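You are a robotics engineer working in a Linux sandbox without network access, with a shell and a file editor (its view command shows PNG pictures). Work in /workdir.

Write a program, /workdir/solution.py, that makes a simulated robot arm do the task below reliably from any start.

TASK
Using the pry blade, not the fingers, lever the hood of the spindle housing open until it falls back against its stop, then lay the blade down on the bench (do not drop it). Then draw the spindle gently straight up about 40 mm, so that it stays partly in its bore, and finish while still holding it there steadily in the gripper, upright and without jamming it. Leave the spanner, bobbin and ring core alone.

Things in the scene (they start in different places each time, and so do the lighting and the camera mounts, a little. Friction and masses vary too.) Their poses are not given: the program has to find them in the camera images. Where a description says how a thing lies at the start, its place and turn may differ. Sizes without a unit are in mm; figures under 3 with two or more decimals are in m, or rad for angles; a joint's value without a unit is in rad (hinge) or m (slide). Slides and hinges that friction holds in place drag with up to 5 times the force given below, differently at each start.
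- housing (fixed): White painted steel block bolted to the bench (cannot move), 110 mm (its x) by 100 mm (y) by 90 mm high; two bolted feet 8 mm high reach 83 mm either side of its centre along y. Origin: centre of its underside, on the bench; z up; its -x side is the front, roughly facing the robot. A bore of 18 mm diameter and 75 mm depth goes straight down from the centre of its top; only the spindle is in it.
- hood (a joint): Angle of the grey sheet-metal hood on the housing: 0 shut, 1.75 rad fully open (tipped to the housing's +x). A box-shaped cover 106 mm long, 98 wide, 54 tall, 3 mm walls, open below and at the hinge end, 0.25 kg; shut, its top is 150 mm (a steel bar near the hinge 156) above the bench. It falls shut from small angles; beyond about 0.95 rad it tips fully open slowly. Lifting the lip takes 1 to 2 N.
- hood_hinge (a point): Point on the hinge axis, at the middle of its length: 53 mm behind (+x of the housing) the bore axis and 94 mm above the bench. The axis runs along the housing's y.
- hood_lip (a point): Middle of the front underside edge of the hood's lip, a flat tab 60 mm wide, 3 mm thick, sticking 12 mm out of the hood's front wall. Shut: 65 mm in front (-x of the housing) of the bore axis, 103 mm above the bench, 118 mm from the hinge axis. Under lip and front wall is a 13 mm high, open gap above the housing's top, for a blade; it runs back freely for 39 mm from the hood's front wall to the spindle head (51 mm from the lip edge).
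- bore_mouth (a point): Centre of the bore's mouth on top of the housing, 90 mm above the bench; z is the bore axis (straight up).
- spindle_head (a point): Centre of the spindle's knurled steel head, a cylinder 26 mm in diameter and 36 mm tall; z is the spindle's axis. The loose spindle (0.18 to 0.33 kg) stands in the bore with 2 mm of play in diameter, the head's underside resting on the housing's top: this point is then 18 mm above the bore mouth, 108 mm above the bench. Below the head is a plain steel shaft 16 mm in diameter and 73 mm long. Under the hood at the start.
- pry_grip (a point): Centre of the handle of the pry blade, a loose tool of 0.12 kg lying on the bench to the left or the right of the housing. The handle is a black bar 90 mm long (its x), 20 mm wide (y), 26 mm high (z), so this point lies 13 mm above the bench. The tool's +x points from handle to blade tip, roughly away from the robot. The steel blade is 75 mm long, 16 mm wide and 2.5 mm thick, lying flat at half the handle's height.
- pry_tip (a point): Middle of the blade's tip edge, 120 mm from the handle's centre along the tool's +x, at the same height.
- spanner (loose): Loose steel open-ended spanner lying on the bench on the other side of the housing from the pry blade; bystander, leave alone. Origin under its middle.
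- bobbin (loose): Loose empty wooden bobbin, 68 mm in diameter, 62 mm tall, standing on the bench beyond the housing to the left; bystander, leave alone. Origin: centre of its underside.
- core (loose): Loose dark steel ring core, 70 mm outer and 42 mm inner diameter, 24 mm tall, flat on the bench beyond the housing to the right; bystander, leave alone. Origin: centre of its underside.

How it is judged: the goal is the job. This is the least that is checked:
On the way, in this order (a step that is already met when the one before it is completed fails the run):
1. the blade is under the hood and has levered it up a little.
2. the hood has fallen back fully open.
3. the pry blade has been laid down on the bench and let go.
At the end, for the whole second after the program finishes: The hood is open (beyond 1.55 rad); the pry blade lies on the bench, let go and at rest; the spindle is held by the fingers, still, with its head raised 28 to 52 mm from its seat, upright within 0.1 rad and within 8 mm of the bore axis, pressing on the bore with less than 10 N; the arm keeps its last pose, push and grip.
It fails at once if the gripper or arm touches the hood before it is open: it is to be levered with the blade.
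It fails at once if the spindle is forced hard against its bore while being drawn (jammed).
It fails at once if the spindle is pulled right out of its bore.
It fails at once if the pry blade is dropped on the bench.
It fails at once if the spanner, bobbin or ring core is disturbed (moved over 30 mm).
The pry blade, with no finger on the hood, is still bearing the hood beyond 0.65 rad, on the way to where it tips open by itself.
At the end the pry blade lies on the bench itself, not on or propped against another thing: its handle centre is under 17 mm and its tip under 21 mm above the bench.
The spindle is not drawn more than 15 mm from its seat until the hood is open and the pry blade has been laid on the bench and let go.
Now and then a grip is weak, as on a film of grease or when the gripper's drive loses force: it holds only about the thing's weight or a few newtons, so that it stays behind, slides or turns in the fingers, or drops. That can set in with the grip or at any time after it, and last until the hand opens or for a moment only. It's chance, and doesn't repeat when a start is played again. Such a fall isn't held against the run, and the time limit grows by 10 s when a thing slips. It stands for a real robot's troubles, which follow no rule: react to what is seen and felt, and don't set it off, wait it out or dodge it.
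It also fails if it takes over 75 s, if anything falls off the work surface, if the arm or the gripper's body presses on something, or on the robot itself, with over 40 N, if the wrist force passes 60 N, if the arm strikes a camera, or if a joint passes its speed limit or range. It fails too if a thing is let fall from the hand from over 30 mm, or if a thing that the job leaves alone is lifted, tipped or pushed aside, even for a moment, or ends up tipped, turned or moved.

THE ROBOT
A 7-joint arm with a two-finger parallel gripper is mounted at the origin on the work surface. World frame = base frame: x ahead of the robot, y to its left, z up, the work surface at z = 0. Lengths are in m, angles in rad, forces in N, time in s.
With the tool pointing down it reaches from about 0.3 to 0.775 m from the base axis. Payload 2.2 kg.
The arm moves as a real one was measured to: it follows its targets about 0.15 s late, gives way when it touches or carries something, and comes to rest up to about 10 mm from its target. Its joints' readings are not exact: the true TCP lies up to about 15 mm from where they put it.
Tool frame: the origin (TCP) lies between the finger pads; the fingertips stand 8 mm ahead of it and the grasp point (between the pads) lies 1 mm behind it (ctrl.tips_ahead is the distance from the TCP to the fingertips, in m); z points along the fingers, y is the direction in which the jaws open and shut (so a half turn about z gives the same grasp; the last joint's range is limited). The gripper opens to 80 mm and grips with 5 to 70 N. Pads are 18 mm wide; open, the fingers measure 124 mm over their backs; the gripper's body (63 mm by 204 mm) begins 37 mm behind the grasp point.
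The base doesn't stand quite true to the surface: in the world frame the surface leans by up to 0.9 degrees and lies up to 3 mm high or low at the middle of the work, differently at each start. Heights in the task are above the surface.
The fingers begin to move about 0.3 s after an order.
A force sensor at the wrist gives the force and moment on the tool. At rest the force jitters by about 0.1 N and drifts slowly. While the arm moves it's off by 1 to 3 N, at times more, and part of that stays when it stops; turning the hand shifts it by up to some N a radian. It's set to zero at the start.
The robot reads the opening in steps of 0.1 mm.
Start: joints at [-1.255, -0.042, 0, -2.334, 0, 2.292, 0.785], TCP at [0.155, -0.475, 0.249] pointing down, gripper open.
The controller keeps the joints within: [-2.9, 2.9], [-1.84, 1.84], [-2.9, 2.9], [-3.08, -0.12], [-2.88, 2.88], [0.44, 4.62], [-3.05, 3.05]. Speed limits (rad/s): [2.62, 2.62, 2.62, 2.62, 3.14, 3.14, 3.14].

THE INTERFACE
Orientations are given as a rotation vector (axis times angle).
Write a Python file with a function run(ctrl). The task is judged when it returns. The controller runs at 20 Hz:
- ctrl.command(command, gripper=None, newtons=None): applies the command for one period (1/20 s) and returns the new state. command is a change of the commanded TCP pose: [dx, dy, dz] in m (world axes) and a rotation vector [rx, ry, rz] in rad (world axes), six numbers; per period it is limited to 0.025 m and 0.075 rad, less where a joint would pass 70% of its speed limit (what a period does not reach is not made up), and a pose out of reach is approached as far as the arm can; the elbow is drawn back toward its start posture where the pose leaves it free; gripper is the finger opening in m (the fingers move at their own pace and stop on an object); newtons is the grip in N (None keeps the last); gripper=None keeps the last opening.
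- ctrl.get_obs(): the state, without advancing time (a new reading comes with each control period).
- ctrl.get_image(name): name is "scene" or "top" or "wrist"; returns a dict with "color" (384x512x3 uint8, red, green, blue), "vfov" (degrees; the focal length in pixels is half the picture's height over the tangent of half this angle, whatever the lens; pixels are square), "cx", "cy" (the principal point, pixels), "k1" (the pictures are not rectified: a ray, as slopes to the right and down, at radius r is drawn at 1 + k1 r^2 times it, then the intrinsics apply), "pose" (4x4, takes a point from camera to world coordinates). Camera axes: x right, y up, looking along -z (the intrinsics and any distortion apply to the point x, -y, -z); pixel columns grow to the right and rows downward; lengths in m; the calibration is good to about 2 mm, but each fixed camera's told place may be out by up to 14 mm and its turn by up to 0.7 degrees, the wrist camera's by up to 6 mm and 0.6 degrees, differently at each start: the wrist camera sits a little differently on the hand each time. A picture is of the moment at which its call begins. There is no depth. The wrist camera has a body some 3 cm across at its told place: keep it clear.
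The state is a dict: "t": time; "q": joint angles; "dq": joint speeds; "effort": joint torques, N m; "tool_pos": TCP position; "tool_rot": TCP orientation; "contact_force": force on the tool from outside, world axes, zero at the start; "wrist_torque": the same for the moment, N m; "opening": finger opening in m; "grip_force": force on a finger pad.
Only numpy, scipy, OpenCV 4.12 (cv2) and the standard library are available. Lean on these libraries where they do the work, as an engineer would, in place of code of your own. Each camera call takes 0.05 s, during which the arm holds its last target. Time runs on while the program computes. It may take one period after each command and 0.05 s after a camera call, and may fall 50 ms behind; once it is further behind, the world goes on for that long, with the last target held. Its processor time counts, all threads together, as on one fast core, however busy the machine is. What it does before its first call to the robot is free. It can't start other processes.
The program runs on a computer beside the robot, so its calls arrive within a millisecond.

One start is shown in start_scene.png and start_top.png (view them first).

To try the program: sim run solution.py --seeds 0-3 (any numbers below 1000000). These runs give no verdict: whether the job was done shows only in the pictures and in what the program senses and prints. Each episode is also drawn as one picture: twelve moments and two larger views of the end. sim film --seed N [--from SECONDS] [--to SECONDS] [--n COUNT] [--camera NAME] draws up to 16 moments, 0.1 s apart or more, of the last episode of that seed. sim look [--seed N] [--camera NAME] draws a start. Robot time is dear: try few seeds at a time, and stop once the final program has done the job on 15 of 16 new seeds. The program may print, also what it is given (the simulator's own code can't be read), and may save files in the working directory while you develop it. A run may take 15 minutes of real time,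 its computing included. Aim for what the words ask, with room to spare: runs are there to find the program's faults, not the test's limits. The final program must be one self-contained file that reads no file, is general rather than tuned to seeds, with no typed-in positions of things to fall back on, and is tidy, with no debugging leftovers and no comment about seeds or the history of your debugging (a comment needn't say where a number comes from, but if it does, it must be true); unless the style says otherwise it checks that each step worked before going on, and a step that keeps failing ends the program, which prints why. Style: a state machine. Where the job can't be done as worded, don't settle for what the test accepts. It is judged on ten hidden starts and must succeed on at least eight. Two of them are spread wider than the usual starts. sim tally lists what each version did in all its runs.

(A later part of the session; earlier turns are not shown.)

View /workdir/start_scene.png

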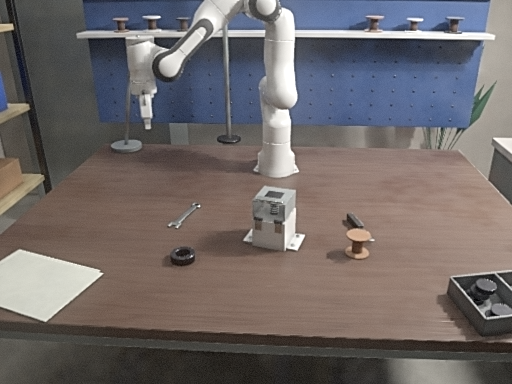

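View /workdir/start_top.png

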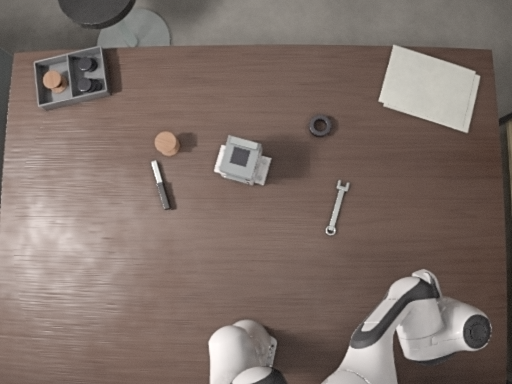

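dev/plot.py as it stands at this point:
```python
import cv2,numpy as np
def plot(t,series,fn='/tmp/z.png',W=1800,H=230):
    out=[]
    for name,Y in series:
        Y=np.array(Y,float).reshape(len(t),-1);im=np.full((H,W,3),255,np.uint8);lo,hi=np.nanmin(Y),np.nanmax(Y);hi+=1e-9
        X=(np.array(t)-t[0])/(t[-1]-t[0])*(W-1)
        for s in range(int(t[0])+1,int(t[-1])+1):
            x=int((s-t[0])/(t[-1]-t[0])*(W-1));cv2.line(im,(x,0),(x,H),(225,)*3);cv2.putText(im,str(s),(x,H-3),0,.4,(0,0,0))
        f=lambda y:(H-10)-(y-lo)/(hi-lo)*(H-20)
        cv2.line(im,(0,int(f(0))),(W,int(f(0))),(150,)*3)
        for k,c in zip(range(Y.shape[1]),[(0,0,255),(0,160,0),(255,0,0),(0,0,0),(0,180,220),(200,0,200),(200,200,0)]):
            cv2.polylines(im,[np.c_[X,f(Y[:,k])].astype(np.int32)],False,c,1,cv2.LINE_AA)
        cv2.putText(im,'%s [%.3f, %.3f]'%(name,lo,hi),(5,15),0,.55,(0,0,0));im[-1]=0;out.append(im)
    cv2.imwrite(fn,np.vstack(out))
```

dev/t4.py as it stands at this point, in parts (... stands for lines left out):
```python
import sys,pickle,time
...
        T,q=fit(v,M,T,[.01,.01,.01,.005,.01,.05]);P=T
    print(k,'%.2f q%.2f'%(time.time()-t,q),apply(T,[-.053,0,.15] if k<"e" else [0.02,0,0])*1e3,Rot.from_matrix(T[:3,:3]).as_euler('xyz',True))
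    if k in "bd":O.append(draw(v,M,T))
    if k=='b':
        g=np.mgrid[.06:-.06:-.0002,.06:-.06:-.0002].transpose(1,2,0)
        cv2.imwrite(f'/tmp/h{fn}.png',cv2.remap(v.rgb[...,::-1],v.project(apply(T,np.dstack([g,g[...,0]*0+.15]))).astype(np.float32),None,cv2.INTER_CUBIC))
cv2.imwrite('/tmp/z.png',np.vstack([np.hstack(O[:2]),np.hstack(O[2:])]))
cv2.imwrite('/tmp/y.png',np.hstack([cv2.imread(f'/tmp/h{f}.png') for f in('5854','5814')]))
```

```bash
cd /workdir; cat > solution.py <<'E'
"""Lever the spindle housing's hood open with the pry blade, lay the blade down, draw the spindle.

Poses are 4x4 matrices in the world frame, lengths in metres unless marked mm.  The hand's frame
has its origin at the TCP, x toward the wrist camera and z up along the arm, so a hand pointing
down with the camera ahead has no rotation.  The fixed top camera gives rough places; the wrist
camera refines them by fitting the things' outlines to edges in its pictures.
"""
import itertools
from collections import Counter

import cv2
import numpy as np
from scipy.optimize import least_squares
from scipy.spatial.transform import Rotation

cv2.setNumThreads(1)

DT = 0.05
UP = np.array([0.0, 0.0, 1.0])

# Housing frame.
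HINGE = np.array([0.053, 0.0, 0.094])
BEARING_EDGE = np.array([-0.050, 0.0, 0.103])  # edge of the front wall that rides on the blade
HOUSING_TOP = 0.090
GAP_MIDDLE = 0.0965
HEAD_TOP = 0.126
TIP_OUTSIDE = -0.080                           # x of the blade's tip, clear of the lip
TIP_INSIDE = -0.030                            # x of the blade's tip, under the hood
LEVER_ANGLE = 1.25
DRAW_HEIGHT = 0.040

# Pry blade frame.
TIP = np.array([0.120, 0.0, 0.0])
GRIP_AHEAD = 0.020                             # near the balance point

READY_OPENING = 0.052
PRY_NEWTONS = 60
SPINDLE_NEWTONS = 40


class Failure(Exception):
    """The job cannot go on."""


# ------------------------------------------------------------------------------------ geometry

def pose(p=(0, 0, 0), yaw=0.0, pitch=0.0, roll=0.0):
    T = np.eye(4)
    T[:3, :3] = Rotation.from_euler("ZYX", [yaw, pitch, roll]).as_matrix()
    T[:3, 3] = p
    return T


def angles(T):
    """Yaw, pitch and roll of a pose."""
    return Rotation.from_matrix(T[:3, :3]).as_euler("ZYX")


def inv(T):
    return np.linalg.inv(T)


def apply(T, points):
    return np.asarray(points, float) @ T[:3, :3].T + T[:3, 3]


def difference(A, B):
    """Shift and rotation vector, in world axes, that take pose B to pose A."""
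    return np.r_[A[:3, 3] - B[:3, 3], Rotation.from_matrix(A[:3, :3] @ B[:3, :3].T).as_rotvec()]


def moved(T, d):
    """T shifted by d[:3] and, if given, turned by d[3:], in world axes."""
    U = T.copy()
    U[:3, 3] += d[:3]
    if len(d) > 3:
        U[:3, :3] = Rotation.from_rotvec(d[3:]).as_matrix() @ T[:3, :3]
    return U


def nudged(T, d):
    """T shifted and turned by d in its own axes."""
    return T @ moved(np.eye(4), d)


def span(radius, step):
    return np.linspace(-radius, radius, 2 * round(radius / step) + 1)


def block(xs, ys, zs):
    """Points that fill a box whose bounds are in mm."""
    axes = [np.linspace(a, b, int((b - a) / 16) + 2) for a, b in (xs, ys, zs)]
    return np.array(list(itertools.product(*axes))) / 1000


def hood_turn(angle):
    """Motion of the hood, in the housing's frame, when it opens by the angle."""
    return pose(HINGE, pitch=angle) @ pose(-HINGE)


HAND_POINTS = np.vstack([block((-32, 32), (-102, 102), (36, 120)),   # body
                         block((62, 100), (-26, 12), (64, 102)),     # camera
                         block((-10, 10), (-48, 48), (-8, 36))])     # fingers
PRY_POINTS = np.vstack([block((-45, 45), (-10, 10), (-13, 13)), block((45, 120), (-8, 8), (-1, 1))])


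# -------------------------------------------------------------------------------------- vision

class Outline:
    """Points along a thing's edges, with their directions; the paths are given in mm."""

    def __init__(self, *paths, gap=3.0):
        points, directions = [], []
        for path in paths:
            path = np.array(path, float)
            for a, b in zip(path, path[1:]):
                length = np.linalg.norm(b - a)
                n = max(1, int(length / gap))
                points += [a + (b - a) * (i + 0.5) / n for i in range(n)]
                directions += [(b - a) / length] * n
        self.points, self.directions = np.array(points) / 1000, np.array(directions)


def open_box(x_open, x_shut, half_width, z):
    """Three sides of a rectangle."""
    return [(x_open, -half_width, z), (x_shut, -half_width, z), (x_shut, half_width, z), (x_open, half_width, z)]


def rectangle(x0, x1, half_width, z):
    return open_box(x0, x1, half_width, z) + [(x0, -half_width, z)]


def arc(radius, z, start=0, stop=360):
    return [(radius * np.cos(a), radius * np.sin(a), z)
            for a in np.radians(np.arange(start, stop + 1, 10))]


HOOD_PLATE = rectangle(-25, 25, 25, 150.5)
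HOOD = Outline(open_box(48, -53, 49, 150), HOOD_PLATE, gap=4)
PRY = Outline(open_box(48, 120, 8, 1.25), open_box(34, -45, 10, 13))
HELD_BLADE = Outline(open_box(50, 120, 8, 1.25), gap=2)


class View:
    """One picture with its camera model."""

    def __init__(self, image):
        self.rgb = image["color"]
        self.pose = np.array(image["pose"])
        self.centre = np.array([image["cx"], image["cy"]])
        self.k1 = image["k1"]
        self.size = np.array(self.rgb.shape[1::-1])
        self.focal = self.size[1] / 2 / np.tan(np.radians(image["vfov"]) / 2)
        smooth = cv2.GaussianBlur(self.rgb.astype(np.float32), (0, 0), 0.8)
        self.shade = cv2.transform(smooth, np.array([[1 / 3, 1 / 3, 1 / 3], [2, -1, -1]]))

    def project(self, points):
        c = (points - self.pose[:3, 3]) @ self.pose[:3, :3]
        u = c[..., :2] * [1, -1] / np.maximum(-c[..., 2:], 1e-3)
        r2 = np.minimum(u[..., :1] ** 2 + u[..., 1:] ** 2, 1.5)
        return self.centre + self.focal * u * (1 + self.k1 * r2)

    def trace(self, outline, T):
        """Pixels and normals of an outline at pose T, and which of them are in the picture."""
        uv = self.project(apply(T, outline.points))
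        along = self.project(apply(T, outline.points + 1e-4 * outline.directions)) - uv
        normal = along[:, ::-1] * [1, -1] / (np.linalg.norm(along, axis=1, keepdims=True) + 1e-12)
        return uv, normal, ((uv > 3) & (uv < self.size - 4)).all(1)

    def edge_maps(self, slack):
        """Edge strength for four directions, spread over slack pixels."""
        gx, gy = (cv2.Sobel(self.shade, -1, i, 1 - i, scale=1 / 8) for i in (1, 0))
        slope = [cv2.magnitude(*cv2.split(cv2.addWeighted(gx, np.cos(a), gy, np.sin(a), 0)))
                 for a in np.arange(4) * np.pi / 4]
        window = (2 * slack - 1,) * 2
        maps = []
        for k in range(4):
            g = np.maximum(slope[k] - slope[k - 2], 0)
            g = cv2.blur(cv2.dilate(g / (g + 6), np.ones(window, np.uint8)), window)
            g[[0, -1]] = g[:, [0, -1]] = g.mean()
            maps.append(g)
        return np.array(maps)

    def search(self, outline, poses, shifts, slack):
        """Of the poses, each tried with a grid of shifts, the one that lies best on edges; its score."""
        maps = self.edge_maps(slack)
        shifts = np.array(list(itertools.product(*shifts)))
        best, best_score = None, -1.0
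        for T in poses:
            normal = self.trace(outline, T)[1]
            which = np.round(np.arctan2(normal[:, 1], normal[:, 0]) / (np.pi / 4)).astype(int) % 4
            offsets = shifts @ poses[len(poses) // 2][:3, :3].T
            uv = self.project(apply(T, outline.points) + offsets[:, None])
            uv = np.clip(uv + 0.5, 0, self.size - 1).astype(int)
            score = maps[which, uv[..., 1], uv[..., 0]].mean(1)
            if score.max() > best_score:
                best, best_score = moved(T, offsets[score.argmax()]), score.max()
        return best, best_score

    def nearest_edges(self, uv, normal, reach):
        """Offset along each normal to the best edge within reach pixels, and that edge's strength."""
        r = np.arange(-reach - 1, reach + 1.1, 0.5)
        across = uv[:, None] + r[:, None] * normal[:, None]
        along = (normal[:, ::-1] * [1, -1])[:, None]
        profile = np.mean([cv2.remap(self.shade, (across + k * along).astype(np.float32), None,
                                     cv2.INTER_LINEAR, borderMode=cv2.BORDER_REPLICATE)
                           for k in (-2, 0, 2)], axis=0)
        g = np.linalg.norm(profile[:, 2:] - profile[:, :-2], axis=2)
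        before, here, after, r = g[:, :-2], g[:, 1:-1], g[:, 2:], r[2:-2]
        peaks = here * ((here >= before) & (here > after))
        i = (peaks * np.exp(-0.7 * (r / reach) ** 2)).argmax(1)
        k = np.arange(len(i)), i
        bend = np.minimum(before[k] - 2 * here[k] + after[k], -1e-6)
        return r[i] + 0.25 * np.clip((before[k] - after[k]) / bend, -1, 1), peaks[k]

    def fit(self, outline, T, doubt, reaches=(7, 4, 2.5)):
        """Refine pose T, each of whose six freedoms has the given doubt.

        Returns the pose and the share of the visible outline that lies on edges."""
        d = np.zeros(6)
        for reach in reaches:
            uv, normal, visible = self.trace(outline, nudged(T, d * doubt))
            offset, strength = self.nearest_edges(uv, normal, reach)
            use = visible & (strength > 3)
            if use.sum() < 8:
                return T, 0.0
            edge, normal = (uv + offset[:, None] * normal)[use], normal[use]
            points, weight = outline.points[use], np.minimum(strength[use] / 12, 1)

            def misses(d):
                return ((self.project(apply(nudged(T, d * doubt), points)) - edge) * normal).sum(1)

            def residuals(d):
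                m = misses(d) * 5 / reach
                return np.r_[weight * np.sign(m) * np.sqrt(np.log1p(m * m)), d]

            d = least_squares(residuals, d, method="lm", max_nfev=60, xtol=1e-3, ftol=1e-3).x
        return nudged(T, d * doubt), (abs(misses(d)) < 1).sum() / visible.sum()


class Plan:
    """A picture redrawn on a level plane, as greyness and lightness against the wooden bench."""

    STEP = 0.003

    def __init__(self, view, z, low, high):
        self.low, self.z = np.array(low), z
        x, y = np.meshgrid(*(np.arange(a, b, self.STEP) for a, b in zip(low, high)), indexing="ij")
        uv = view.project(np.dstack([x, y, np.full_like(x, z)])).astype(np.float32)
        rgb = cv2.remap(view.rgb, uv, None, cv2.INTER_LINEAR, borderMode=cv2.BORDER_REPLICATE)
        here, bench = (np.log(c.astype(np.float32) + 8) for c in (rgb, cv2.medianBlur(rgb, 71)))
        redness = np.float32([1, -0.5, -0.5])
        inside = ((uv >= 0) & (uv < view.size)).all(-1)
        self.grey = inside * np.clip(1 - here @ redness / np.maximum(bench @ redness, 0.08), -1, 1)
        self.light = inside * np.clip((here - bench).mean(-1), -0.7, 0.7)

    def match(self, pattern, yaws):
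        """Pose and score of the best match of a pattern made of means over boxes."""
        layers = np.dstack([self.grey, self.light]).astype(np.float32)
        size, pad = np.array(self.grey.shape[::-1]), int(0.14 / self.STEP)
        best, best_score = None, -np.inf
        for yaw in yaws:
            A = np.array([[np.cos(yaw), np.sin(yaw)], [-np.sin(yaw), np.cos(yaw)]])
            w, h = (abs(A) @ size).astype(int)
            b = size / 2 - A @ [w / 2 + pad, h / 2 + pad]
            turned = cv2.warpAffine(layers, np.c_[A, b], (w + 2 * pad, h + 2 * pad),
                                    flags=cv2.INTER_LINEAR | cv2.WARP_INVERSE_MAP)

            def box_mean(layer):
                sums = cv2.integral(layer, sdepth=cv2.CV_32F)

                def mean(*bounds_mm):
                    i0, i1, j0, j1 = (pad + round(v / 1000 / self.STEP) for v in bounds_mm)
                    strip = sums[i1:i1 + h] - sums[i0:i0 + h]
                    return (strip[:, j1:j1 + w] - strip[:, j0:j0 + w]) / ((i1 - i0) * (j1 - j0))
                return mean

            score = pattern(*map(box_mean, cv2.split(turned)))
            i, j = np.unravel_index(score.argmax(), score.shape)
            if score[i, j] > best_score:
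                xy = self.low + (A @ [j + pad - 0.5, i + pad - 0.5] + b)[::-1] * self.STEP
                best, best_score = pose([*xy, self.z], yaw), score[i, j]
        return best, best_score

    def free_distance(self):
        """Function giving the distance from points to the nearest thing that is not bench."""
        thing = cv2.blur(np.float32((self.grey > 0.55) | (self.grey < -0.3) & (self.light > 0.2)), (3, 3)) > 0.5
        thing[[0, -1]] = thing[:, [0, -1]] = True
        distance = cv2.distanceTransform(np.uint8(~thing), cv2.DIST_L2, 3) * self.STEP

        def lookup(points):
            ij = np.clip((points[:, :2] - self.low) / self.STEP, 0, np.array(thing.shape) - 1).astype(int)
            return distance[ij[:, 0], ij[:, 1]]
        return lookup


def hood_pattern(grey, light):
    """A grey square, lighter all round than the plate in its middle."""
    rim = np.minimum.reduce([light(-50, -30, -45, 45), light(27, 50, -45, 45),
                             light(-50, 50, -45, -27), light(-50, 50, 27, 45)])
    return grey(-53, 53, -50, 50) + rim - light(-20, 20, -20, 20) - 0.3 * grey(56, 70, -50, 50)


def pry_pattern(grey, light):
    """A narrow grey bar with a dark handle and a lighter blade."""
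    handle = grey(-45, 45, -10, 10) - (grey(-45, 45, -27, -15) + grey(-45, 45, 15, 27) + grey(-60, -50, -10, 10)) / 3
    blade = grey(45, 120, -7, 7) - (grey(45, 120, -24, -12) + grey(45, 120, 12, 24) + grey(125, 135, -7, 7)) / 3
    handle_light = light(-45, 45, -10, 10)
    return (2 * np.minimum(handle, blade) + np.minimum(light(45, 120, -7, 7) - handle_light, 0.5)
            - 2 * np.maximum(handle_light, 0))


def bobbin_pattern(grey, light):
    """A patch lighter and more strongly coloured than the bench."""
    return light(-24, 24, -24, 24) - grey(-24, 24, -24, 24)


# ----------------------------------------------------------------------------------------- arm

class Arm:
    """Smooth, guarded moves of the hand, with the joints' friction made up for."""

    LINKS = [(0, 0.333, 0), (0, 0, -1), (0, 0.316, 1), (0.0825, 0, 1), (-0.0825, 0.384, -1), (0, 0, 1), (0.088, 0, 1)]
    JOINT_STIFFNESS = np.diag([50.0, 50, 50, 25, 32, 32, 12])
    TOOL_STIFFNESS = 450.0
    FRICTION = 0.85 * np.array([0.7, 1.15, 0.7, 0.9, 0.8, 0.83, 0.36])
    JOINT_SPEED = np.array([1.2, 1.2, 1.2, 1.2, 1.4, 1.4, 1.5])
    FLIP = np.diag([1.0, -1, -1, 1])

    def __init__(self, ctrl):
        self.ctrl = ctrl
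        self.read(ctrl.get_obs())
        self.goal = self.sent = self.pose
        self.recent = [self.goal] * 4
        self.trim, self.push = np.zeros(6), np.zeros(7)
        self.opening_order = self.newtons = None

    def read(self, state):
        self.state = state
        self.pose = moved(np.eye(4), np.r_[state["tool_pos"], state["tool_rot"]]) @ self.FLIP
        self.force, self.opening = np.array(state["contact_force"]), state["opening"]
        T, axes, origins = np.eye(4), [], []
        for (a, d, twist), q in zip(self.LINKS, state["q"]):
            ct, c, s = 1 - abs(twist), np.cos(q), np.sin(q)
            T = T @ [[c, -s, 0, a], [s * ct, c * ct, -twist, -d * twist],
                     [s * twist, c * twist, ct, d * ct], [0, 0, 0, 1]]
            axes.append(T[:3, 2])
            origins.append(T[:3, 3])
        self.jacobian = np.c_[np.cross(axes, self.pose[:3, 3] - origins), axes].T
        self.to_joints = np.linalg.pinv(self.jacobian)

    def look(self, camera="wrist"):
        self.read(self.ctrl.get_obs())
        return View(self.ctrl.get_image(camera))

    def step(self, goal=None, trim_gain=0.06):
        """One control period toward the goal."""
        if goal is not None:
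            self.goal = goal
        self.recent = self.recent[1:] + [self.goal]
        late = difference(self.recent[0], self.pose)
        self.trim += trim_gain * np.clip(late, -self.TRIM_RATE, self.TRIM_RATE)
        wanted = np.clip(self.to_joints @ difference(self.goal, self.pose) / 0.004, -1, 1)
        self.push += np.clip(0.6 * (wanted - self.push), -0.5, 0.5)
        J = self.jacobian
        stiffness = self.JOINT_STIFFNESS + self.TOOL_STIFFNESS * J[:3].T @ J[:3]
        target = moved(self.goal, self.trim + J @ np.linalg.solve(stiffness, self.FRICTION * self.push))
        d = difference(target, self.sent)
        d /= max(1, np.linalg.norm(d[:3]) / 0.024, np.linalg.norm(d[3:]) / 0.073,
                 abs(self.to_joints @ d).max() / 0.082)
        self.sent = moved(self.sent, d)
        self.read(self.ctrl.command(d, self.opening_order, self.newtons))

    TRIM_RATE = np.array([0.003] * 3 + [0.01] * 3)

    @staticmethod
    def fold_room(T):
        """How much nearer the shoulder the wrist could come before the elbow reaches its limit."""
        wrist = apply(T, [0, 0, 0.211])
        return np.hypot(np.hypot(*wrist[:2]) - 0.088, wrist[2] - 0.333) - 0.222

    def reachable(self, T, pivot):
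        """T, leant outward about a point of the hand if it is too near the base."""
        lean = np.clip(-self.fold_room(T) / 0.2, 0, 0.35)
        axis = np.cross(UP, T[:3, 3])
        U = moved(T, np.r_[0, 0, 0, lean * axis / np.linalg.norm(axis)])
        return moved(U, apply(T, pivot) - apply(U, pivot))

    def move(self, *waypoints, speed=0.25, pivot=(0, 0, 0), stop=None, trim_gain=0.03):
        """Pass through the waypoints, rounding the corners a little.  False if stop() ends it early."""
        path = [self.goal]
        for T in waypoints:
            start, d = path[-1], difference(T, path[-1])
            n = int(max(np.linalg.norm(d[:3]) / speed, np.linalg.norm(d[3:]) / 1.3) / DT) + 1
            path += [moved(start, d * (i + 1) / n) for i in range(n)]
        path = [self.reachable(T, pivot) for T in path]
        ramp = 4 if speed < 0.1 else 8
        path = [path[0]] * (ramp - 1) + path + [path[-1]] * (ramp - 1)
        for i in range(1, len(path) - ramp + 1):
            goal = moved(path[i], np.mean([difference(T, path[i]) for T in path[i:i + ramp]], axis=0))
            start, d = self.goal, difference(goal, self.goal)
            n = int((abs(self.to_joints @ d) / self.JOINT_SPEED).max() / DT) + 1
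            for k in range(n):
                self.step(moved(start, d * (k + 1) / n), trim_gain)
                if stop and stop():
                    return False
        return True

    def settle(self, within=0.0015, longest=1.0):
        for i in range(int(longest / DT)):
            self.step(trim_gain=0.12)
            miss = difference(self.goal, self.pose)
            speed = np.linalg.norm(self.jacobian[:3] @ self.state["dq"])
            if i >= 3 and np.linalg.norm(miss[:3]) + 0.1 * np.linalg.norm(miss[3:]) < within and speed < 5 * within:
                return

    def wait(self, seconds):
        """Stand still; returns the mean force."""
        forces = []
        for _ in range(round(seconds / DT)):
            self.step(trim_gain=0)
            forces.append(self.force)
        return np.mean(forces, axis=0)

    def relax(self):
        """Give up the way not yet made, so as not to push on."""
        self.goal = self.pose
        self.recent = [self.goal] * 4

    def pushed(self, limit, direction=None):
        """A stop condition: the force has changed by the limit, along the direction if one is given."""
        rest = self.wait(0.1)
        readings = [rest]

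        def test():
            readings.append(self.force)
            change = np.mean(readings[-2:], axis=0) - rest
            return (np.linalg.norm(change) if direction is None else change @ direction) > limit
        return test

    def set_fingers(self, opening, newtons=None):
        self.opening_order, self.newtons = opening, newtons

    def work_fingers(self, opening, newtons=None):
        """Open or shut the fingers and wait until they have stopped."""
        self.set_fingers(opening, newtons)
        self.wait(0.45)
        for _ in range(25):
            before = self.opening
            self.wait(0.1)
            if abs(self.opening - before) < 0.0003:
                return


# ----------------------------------------------------------------------------------------- job

class Job:
    """The state machine: each state is a method that returns the next state."""

    MOST_TRIES = 5

    def __init__(self, ctrl):
        self.arm = Arm(ctrl)
        self.housing = self.pry = self.bobbin = None
        self.grip = None            # pose of the pry blade in the hand
        self.hood_open = False
        self.trouble = ""

    def run(self):
        state, tries = self.survey, Counter()
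        while state:
            tries[state] += 1
            if tries[state] > self.MOST_TRIES:
                raise Failure(f"{state.__name__} keeps failing: {self.trouble}")
            print(f"{self.arm.state['t']:5.1f} s  {state.__name__}")
            state = state()

    def retry(self, state, trouble):
        self.trouble = trouble
        print(f"         {trouble}")
        return state

    # Helpers.

    def clearance(self, points):
        """Least distance from the points to the housing, its hood and the bobbin."""
        local = apply(inv(self.housing), points)
        boxes = [((-0.055, -0.05, -1), (0.135, 0.05, 0.215) if self.hood_open else (0.06, 0.05, 0.156)),
                 ((-0.065, -0.03, -1), (0, 0.03, 0.106))]
        gaps = [np.linalg.norm(local - np.clip(local, low, high), axis=1).min() for low, high in boxes]
        aside = np.linalg.norm(points[:, :2] - self.bobbin[:2], axis=1) - 0.040
        above = points[:, 2] - self.housing[2, 3] - 0.062
        return min(*gaps, np.hypot(np.maximum(aside, 0), np.maximum(above, 0)).min())

    def fly(self, goal):
        """Take the empty hand to a goal, passing above the housing if it is in the way."""
        here = self.arm.goal
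        way = difference(goal, here)
        if all(self.clearance(apply(moved(here, way * u), HAND_POINTS)) > 0.03 for u in np.linspace(0, 1, 12)):
            self.arm.move(goal, speed=0.35)
        else:
            height = self.housing[2, 3] + (0.25 if self.hood_open else 0.20)
            self.arm.move(*(moved(T, UP * max(0, height - T[2, 3])) for T in (here, goal)), goal, speed=0.35)
        self.arm.settle(within=0.004)

    def hand_for_tip(self, x, z):
        """Hand pose that puts the level blade's tip at (x, z) on the housing's middle plane."""
        return self.housing @ pose(np.array([x, 0, z]) - TIP) @ inv(self.grip)

    def move_blade(self, *waypoints, **options):
        return self.arm.move(*waypoints, pivot=apply(self.grip, TIP), **options)

    def tip(self):
        """The blade's tip in the housing's frame."""
        return apply(inv(self.housing) @ self.arm.pose @ self.grip, TIP)

    def see_grip(self):
        view = self.arm.look()
        T, share = view.fit(HELD_BLADE, self.arm.pose @ self.grip, [0.003, 0.003, 0.003, 0.002, 0.03, 0.02], (10, 5, 2.5))
        grip = inv(self.arm.pose) @ T
        print("   grip", share, apply(grip, TIP) * 1000, angles(grip), self.arm.opening, self.arm.state["grip_force"])
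        return grip, share

    def choose_grasp(self):
        """The grasp of the pry blade nearest to the usual one that keeps the hand clear of everything."""
        options = []
        for ahead, pitch, roll in itertools.product((GRIP_AHEAD, 0.008, -0.005, -0.02, -0.032),
                                                    (0, -0.25, -0.5), (0, 0.12, -0.12, 0.24, -0.24)):
            hand = self.pry @ pose([ahead, 0, 0.002 + 0.015 * abs(roll)], 0, pitch, roll)
            hand = self.arm.reachable(hand, (0, 0, 0))
            points = apply(hand, HAND_POINTS)
            if apply(inv(self.pry), points[HAND_POINTS[:, 2] > 0.03])[:, 2].min() < 0.002:
                continue
            room = self.clearance(points)
            awkward = 0.04 * (GRIP_AHEAD - ahead) + 0.005 * abs(pitch) + 0.012 * abs(roll)
            options.append((min(room, 0.018) - awkward, room, hand))
        _, room, hand = max(options, key=lambda option: option[0])
        if room < 0.005:
            raise Failure("there is no room for the gripper at the pry blade")
        return hand

    def choose_resting_place(self):
        """A free place for the pry blade, not far from the front of the housing."""
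        yaw, best, best_score = angles(self.housing)[0], None, -np.inf
        for x, y in itertools.product(np.arange(-0.26, -0.09, 0.02), span(0.26, 0.02)):
            place = pose(apply(self.housing, [x, y, 0.013]), yaw)
            hand = place @ pose([GRIP_AHEAD, 0, 0])
            if np.hypot(*hand[:2, 3]) < 0.37:
                continue
            room = min(self.free_distance(apply(place, PRY_POINTS[::3])).min(),
                       self.clearance(apply(hand, HAND_POINTS[::3])))
            score = min(room, 0.055) - 0.05 * np.hypot(x + 0.19, y)
            if score > best_score:
                best, best_score = place, score
        return best

    # States.

    def survey(self):
        """Find the things roughly, with the top camera."""
        view = self.arm.look("top")
        self.scene_shut = self.arm.look("scene")
        hood, hood_score = Plan(view, 0.15, (0.33, -0.32), (0.82, 0.32)).match(hood_pattern, span(0.72, 0.08))
        bench = Plan(view, 0.02, (0.2, -0.52), (0.82, 0.52))
        self.pry, pry_score = bench.match(pry_pattern, span(1.2, 0.08))
        if hood_score < 0.8 or pry_score < 0.9:
            return self.retry(self.survey, "the housing or the pry blade is not seen from above")
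        self.housing = moved(hood, -0.15 * UP)
        self.bobbin = Plan(view, 0.062, (0.35, -0.1), (0.85, 0.45)).match(bobbin_pattern, [0])[0][:3, 3]
        self.free_distance = bench.free_distance()
        self.arm.set_fingers(READY_OPENING)
        return self.measure_housing

    def measure_housing(self):
        """Fix the housing's pose from above with the wrist camera."""
        self.fly(self.housing @ pose([-0.035, 0, 0.245]))
        view = self.arm.look()
        top = self.housing @ pose([0, 0, 0])
        rough, _ = view.search(HOOD, [top @ pose(yaw=a) for a in span(0.14, 0.07)],
                               [span(0.036, 0.004), span(0.036, 0.004), span(0.02, 0.01)], 5)
        housing, share = view.fit(HOOD, rough, [0.01, 0.01, 0.01, 0.02, 0.02, 0.05], (10, 6, 4, 2.5))
        print("   hood", share, housing[:3, 3], angles(housing))
        if share < 0.65:
            return self.retry(self.measure_housing, "the hood's outline is not found")
        middle = [0, 0, 0.15]
        shift = apply(housing, middle) - apply(self.housing, middle)
        self.housing, self.pry, self.bobbin = housing, moved(self.pry, shift - 0.007 * UP), self.bobbin + shift
        return self.measure_pry

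    def measure_pry(self):
        """Fix the pry blade's pose with the wrist camera."""
        level = pose(self.pry[:3, 3], angles(self.pry)[0])
        height = next(z for z in (0.11, 0.15, 0.19, 0.25)
                      if z > 0.2 or self.clearance(apply(level @ pose([0.03, 0, z]), HAND_POINTS)) > 0.03)
        self.fly(level @ pose([0.03, 0, height]))
        view = self.arm.look()
        rough, _ = view.search(PRY, [level @ pose(yaw=a) for a in span(0.16, 0.04)],
                               [span(0.028, 0.004), span(0.024, 0.002), span(0.01, 0.01)], 3)
        pry, share = view.fit(PRY, rough, [0.01, 0.01, 0.01, 0.003, 0.01, 0.05])
        print("   pry", share, pry[:3, 3], angles(pry), self.pry[:3, 3])
        if share < 0.55:
            return self.retry(self.measure_pry, "the pry blade's outline is not found")
        self.pry = pry
        return self.grasp_pry

    def grasp_pry(self):
        arm = self.arm
        hand = self.choose_grasp()
        arm.move(moved(hand, UP * (arm.goal[2, 3] - hand[2, 3])), speed=0.15)
        arm.move(moved(hand, 0.035 * UP), speed=0.15)
        arm.settle(within=0.003)
        pry, share = arm.look().fit(PRY, self.pry, [0.003, 0.003, 0.003, 0.003, 0.01, 0.02])
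        print("   pry", share, pry[:3, 3], angles(pry))
        if share > 0.6:
            hand, self.pry = pry @ inv(self.pry) @ hand, pry
        arm.move(hand, speed=0.06, stop=arm.pushed(8))
        arm.settle(within=0.002, longest=0.5)
        held = inv(arm.pose) @ self.pry
        arm.work_fingers(0, PRY_NEWTONS)
        self.grip = pose(held[:3, 3] * [1, 0, 1], 0, angles(held)[1])
        print("   held", apply(self.grip, TIP) * 1000, angles(self.grip))
        self.see_grip()
        arm.move(moved(arm.goal, 0.025 * UP), speed=0.08)
        self.grip, share = self.see_grip()
        return self.carry

    def carry(self):
        """Bring the blade round the housing to the front of the gap under the lip."""
        goal = self.hand_for_tip(TIP_OUTSIDE, GAP_MIDDLE)
        way = [moved(self.arm.goal, UP * (goal[2, 3] - self.arm.goal[2, 3]))]
        local = apply(inv(self.housing) @ way[0], np.vstack([HAND_POINTS, apply(self.grip, PRY_POINTS)]))
        start = (inv(self.housing) @ way[0])[:3, 3]
        back = start[0] - (inv(self.housing) @ goal)[0, 3] + 0.01
        if back > 0:
            side = np.sign(start[1])
            beside = local[local[:, 0] > -0.075]
            if len(beside):
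                way.append(moved(way[-1], self.housing[:3, 1] * side * max(0, 0.08 - (side * beside[:, 1]).min())))
            way.append(moved(way[-1], -back * self.housing[:3, 0]))
        self.move_blade(*way, moved(goal, -0.005 * self.housing[:3, 0]), speed=0.2)
        self.arm.settle(within=0.003)
        self.grip, share = self.see_grip()
        return self.insert

    def insert(self):
        self.move_blade(self.hand_for_tip(TIP_OUTSIDE, GAP_MIDDLE), speed=0.05)
        self.arm.settle()
        done = self.move_blade(self.hand_for_tip(TIP_INSIDE, GAP_MIDDLE), speed=0.04,
                               stop=self.arm.pushed(5, -self.housing[:3, 0]))
        self.arm.wait(0.2)
        print("   tip", done, self.tip())
        self.see_grip()
        if not done:
            raise Failure("blocked")
        return self.lever

    def lever(self):
        for stage in np.array_split(np.linspace(0, LEVER_ANGLE, 15), 3):
            edges = [apply(hood_turn(a), BEARING_EDGE) for a in stage]
            self.move_blade(*(self.hand_for_tip(x + TIP_INSIDE - BEARING_EDGE[0], z) for x, _, z in edges), speed=0.06)
            self.see_grip()
        for i in range(8):
            self.arm.look("scene")
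            self.arm.wait(0.25)
        self.see_grip()
        self.hood_open = True
        return self.lay_down

    def lay_down(self):
        arm = self.arm
        self.pry = self.choose_resting_place()
        hand = self.pry @ inv(self.grip)
        out = moved(arm.goal, self.housing[:3, 0] * min(0, TIP_OUTSIDE - 0.005 - self.tip()[0]))
        self.move_blade(out, moved(hand, 0.08 * UP), moved(hand, 0.025 * UP), speed=0.2)
        arm.settle(within=0.004)
        touched = not arm.move(moved(hand, -0.025 * UP), speed=0.025, stop=arm.pushed(3.5, UP), trim_gain=0)
        self.pry = arm.pose @ self.grip
        print("   laid", touched, self.pry[:3, 3], hand[2, 3] - arm.pose[2, 3])
        arm.relax()
        arm.work_fingers(READY_OPENING)
        arm.move(moved(arm.goal, 0.06 * UP), speed=0.15)
        arm.look()
        return self.measure_spindle

    def measure_spindle(self):
        above = self.housing @ pose([0, 0, 0.2], np.pi)
        self.arm.move(self.housing @ pose([-0.1, 0, 0.23], np.pi / 2), above)
        self.arm.settle()
        self.arm.look()
        self.arm.move(moved(above, -0.045 * UP), speed=0.1)
        self.arm.settle()
        self.arm.look()
        self.arm.move(moved(above, -0.09 * UP), speed=0.06, stop=self.arm.pushed(6))
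        self.arm.settle()
        self.arm.look()
        self.arm.work_fingers(0, SPINDLE_NEWTONS)
        self.arm.look()
        for i in range(2):
            self.arm.move(moved(self.arm.goal, 0.02 * UP), speed=0.02)
            self.arm.look()
        self.arm.wait(1)


def run(ctrl):
    try:
        Job(ctrl).run()
        print("Done: the hood is open, the pry blade is laid down and the spindle is held drawn.")
    except Failure as failure:
        print(f"Stopped: {failure}")
E
cat > dev/wrap.py <<'E'

import pickle,os,traceback,hashlib
np.set_printoptions(precision=4,suppress=True,linewidth=150)
_run=run
_step=Arm.step;_look=Arm.look
def run(ctrl):
    LOG=[];IM=[];J=[]
    class C:
        tips_ahead=ctrl.tips_ahead
        def get_obs(s):return ctrl.get_obs()
        def command(s,*a):return ctrl.command(*a)
        def get_image(s,n):
            o=ctrl.get_obs();im=ctrl.get_image(n);j=J[0]
            IM.append(dict(n=n,im=im,o=o,hand=j.arm.pose,housing=j.housing,grip=j.grip,pry=j.pry));return im
    def step(s,*a,**k):
        _step(s,*a,**k);LOG.append((s.state,s.pose,s.goal,s.recent[0],s.trim.copy(),s.push.copy()))
    Arm.step=step
    ini=Job.__init__
    def init(s,c):ini(s,c);J.append(s)
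    Job.__init__=init
    try:_run(C())
    except Exception:traceback.print_exc()
    finally:
        ctrl.get_obs();C().get_image('scene');C().get_image('wrist')
        name='dev/log/%d.pk'%len(os.listdir('dev/log'))+'_'+hashlib.md5(IM[0]['im']['pose'].tobytes()).hexdigest()[:3]
        pickle.dump((LOG,IM),open(name,'wb'));print(name)
E
mkdir -p dev/log
cat > dev/go.sh <<'E'
#!/bin/bash
cd /workdir; cat solution.py $2 dev/wrap.py > dev/rec.py; sim run dev/rec.py --seeds $1
E
chmod +x dev/go.sh
cat > dev/show.py <<'E'
import sys,pickle,glob;sys.path[:0]=['/workdir','/workdir/dev']
from solution import *
from plot import plot
np.set_printoptions(precision=4,suppress=True,linewidth=150)
def load(n): return pickle.load(open(glob.glob(f'/workdir/dev/log/{n}.pk*')[0],'rb'))
def sheet(I,fn,w=5):
    I=list(I);I+=[I[0]*0]*(-len(I)%w);cv2.imwrite(fn,np.vstack([np.hstack(I[k:k+w]) for k in range(0,len(I),w)]))
def bgr(r):
    c=r['im']['color'][...,::-1].copy();cv2.putText(c,'%.1f'%r['o']['t'],(5,20),0,.6,(0,255,255),2);return c
def draw(v,M,T,z=1):
    c=cv2.resize(v.rgb[...,::-1],None,fx=z,fy=z,interpolation=cv2.INTER_CUBIC)
    for p in v.trace(M,T)[0]: cv2.circle(c,tuple(np.clip(((p+.5)*z-.5)*8,-1e5,1e5).astype(int).tolist()),8,(0,255,0),-1,cv2.LINE_AA,3)
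    return c
if __name__=='__main__':
    L,IM=load(sys.argv[1]);t0,t1=(map(float,sys.argv[2:4]) if len(sys.argv)>2 else (0,999))
    sheet([bgr(r) for r in IM if t0<=r['o']['t']<=t1],'/tmp/z.png',6)
    L=[l for l in L if t0<=l[0]['t']<=t1]
    t=[l[0]['t'] for l in L];e=np.array([difference(l[1],l[3]) for l in L]);tr=np.array([l[4] for l in L])
    plot(t,[('pos',[l[1][:3,3] for l in L]),('e',np.clip(e[:,:3]*1e3,-10,10)),('er',np.clip(e[:,3:],-.03,.03)),('trim',np.c_[tr[:,:3]*1e3]),('trimr',tr[:,3:]),('F',[l[0]['contact_force'] for l in L]),('M',[l[0]['wrist_torque'] for l in L]),('grip',[(l[0]['opening']*1e3,l[0]['grip_force']) for l in L])],'/tmp/y.png',H=180)
E
dev/go.sh 2; python3 dev/show.py 0
```

View /tmp/z.png

View /tmp/y.png

```text
seed 2: ran (40.14 s, 0.84 s of it while the program computed)
  peaks (forces smoothed over 0.04 s; joint_speed as a share of its limit): {'wrist_N': 8.57, 'joint_speed': 0.48}
  printed:
      0.0 s  survey
      0.1 s  measure_housing
       hood 0.9754098360655737 [ 0.5703 -0.0335  0.0044] [-0.2464 -0.0206  0.0016]
      3.5 s  measure_pry
       pry 0.7927927927927928 [0.498  0.3291 0.0182] [-0.0051 -0.0289 -0.0001] [0.4999 0.3299 0.0174]
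      5.7 s  grasp_pry
       pry 0.8842105263157894 [0.4966 0.3314 0.0174] [-0.0053 -0.0581  0.0002]
       held [100.0034   0.      -0.9431] [0.     0.0009 0.    ]
       grip 1.0 [100.014   -2.2669  -2.0091] [-0.0099  0.036  -0.0002] 0.019673 59.914260506629944
       grip 1.0 [99.9703 -1.4465  2.4406] [-0.0018 -0.011   0.    ] 0.019673 60.00042378902435
     10.0 s  carry
       grip 1.0 [99.966  -1.4603  2.8329] [-0.0035 -0.0176  0.    ] 0.019673 59.99975502490997
     13.5 s  insert
       tip True [-0.0279 -0.0008  0.0964]
       grip 0.41935483870967744 [99.9602 -1.5649  3.1276] [-0.0048 -0.0205  0.0001] 0.019673 60.0000786781311
     16.5 s  lever
       grip 0.4838709677419355 [99.9712 -1.5017  2.5142] [-0.0043 -0.0147  0.0001] 0.019673 60.0003182888031
       grip 0.532258064516129 [99.9686 -1.5217  2.6292] [-0.0046 -0.0157  0.0001] 0.019673 59.99981760978699
       grip 0.8709677419354839 [100.0107  -1.6797   0.5963] [-0.0048 -0.0248  0.0001] 0.019673 59.99977111816406
       grip 0.9193548387096774 [100.0106  -1.6514   0.7406] [-0.0041 -0.0303  0.    ] 0.019673 60.00022351741791
     22.5 s  lay_down
       laid True [0.3566 0.1033 0.0159] -0.0033044533173549485
     27.8 s  measure_spindle
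    Done: the hood is open, the pry blade is laid down and the spindle is held drawn.
    dev/log/0.pk_217
seed 2 drawn, picture: /workdir/pics/film_4_2.png
1 run
```

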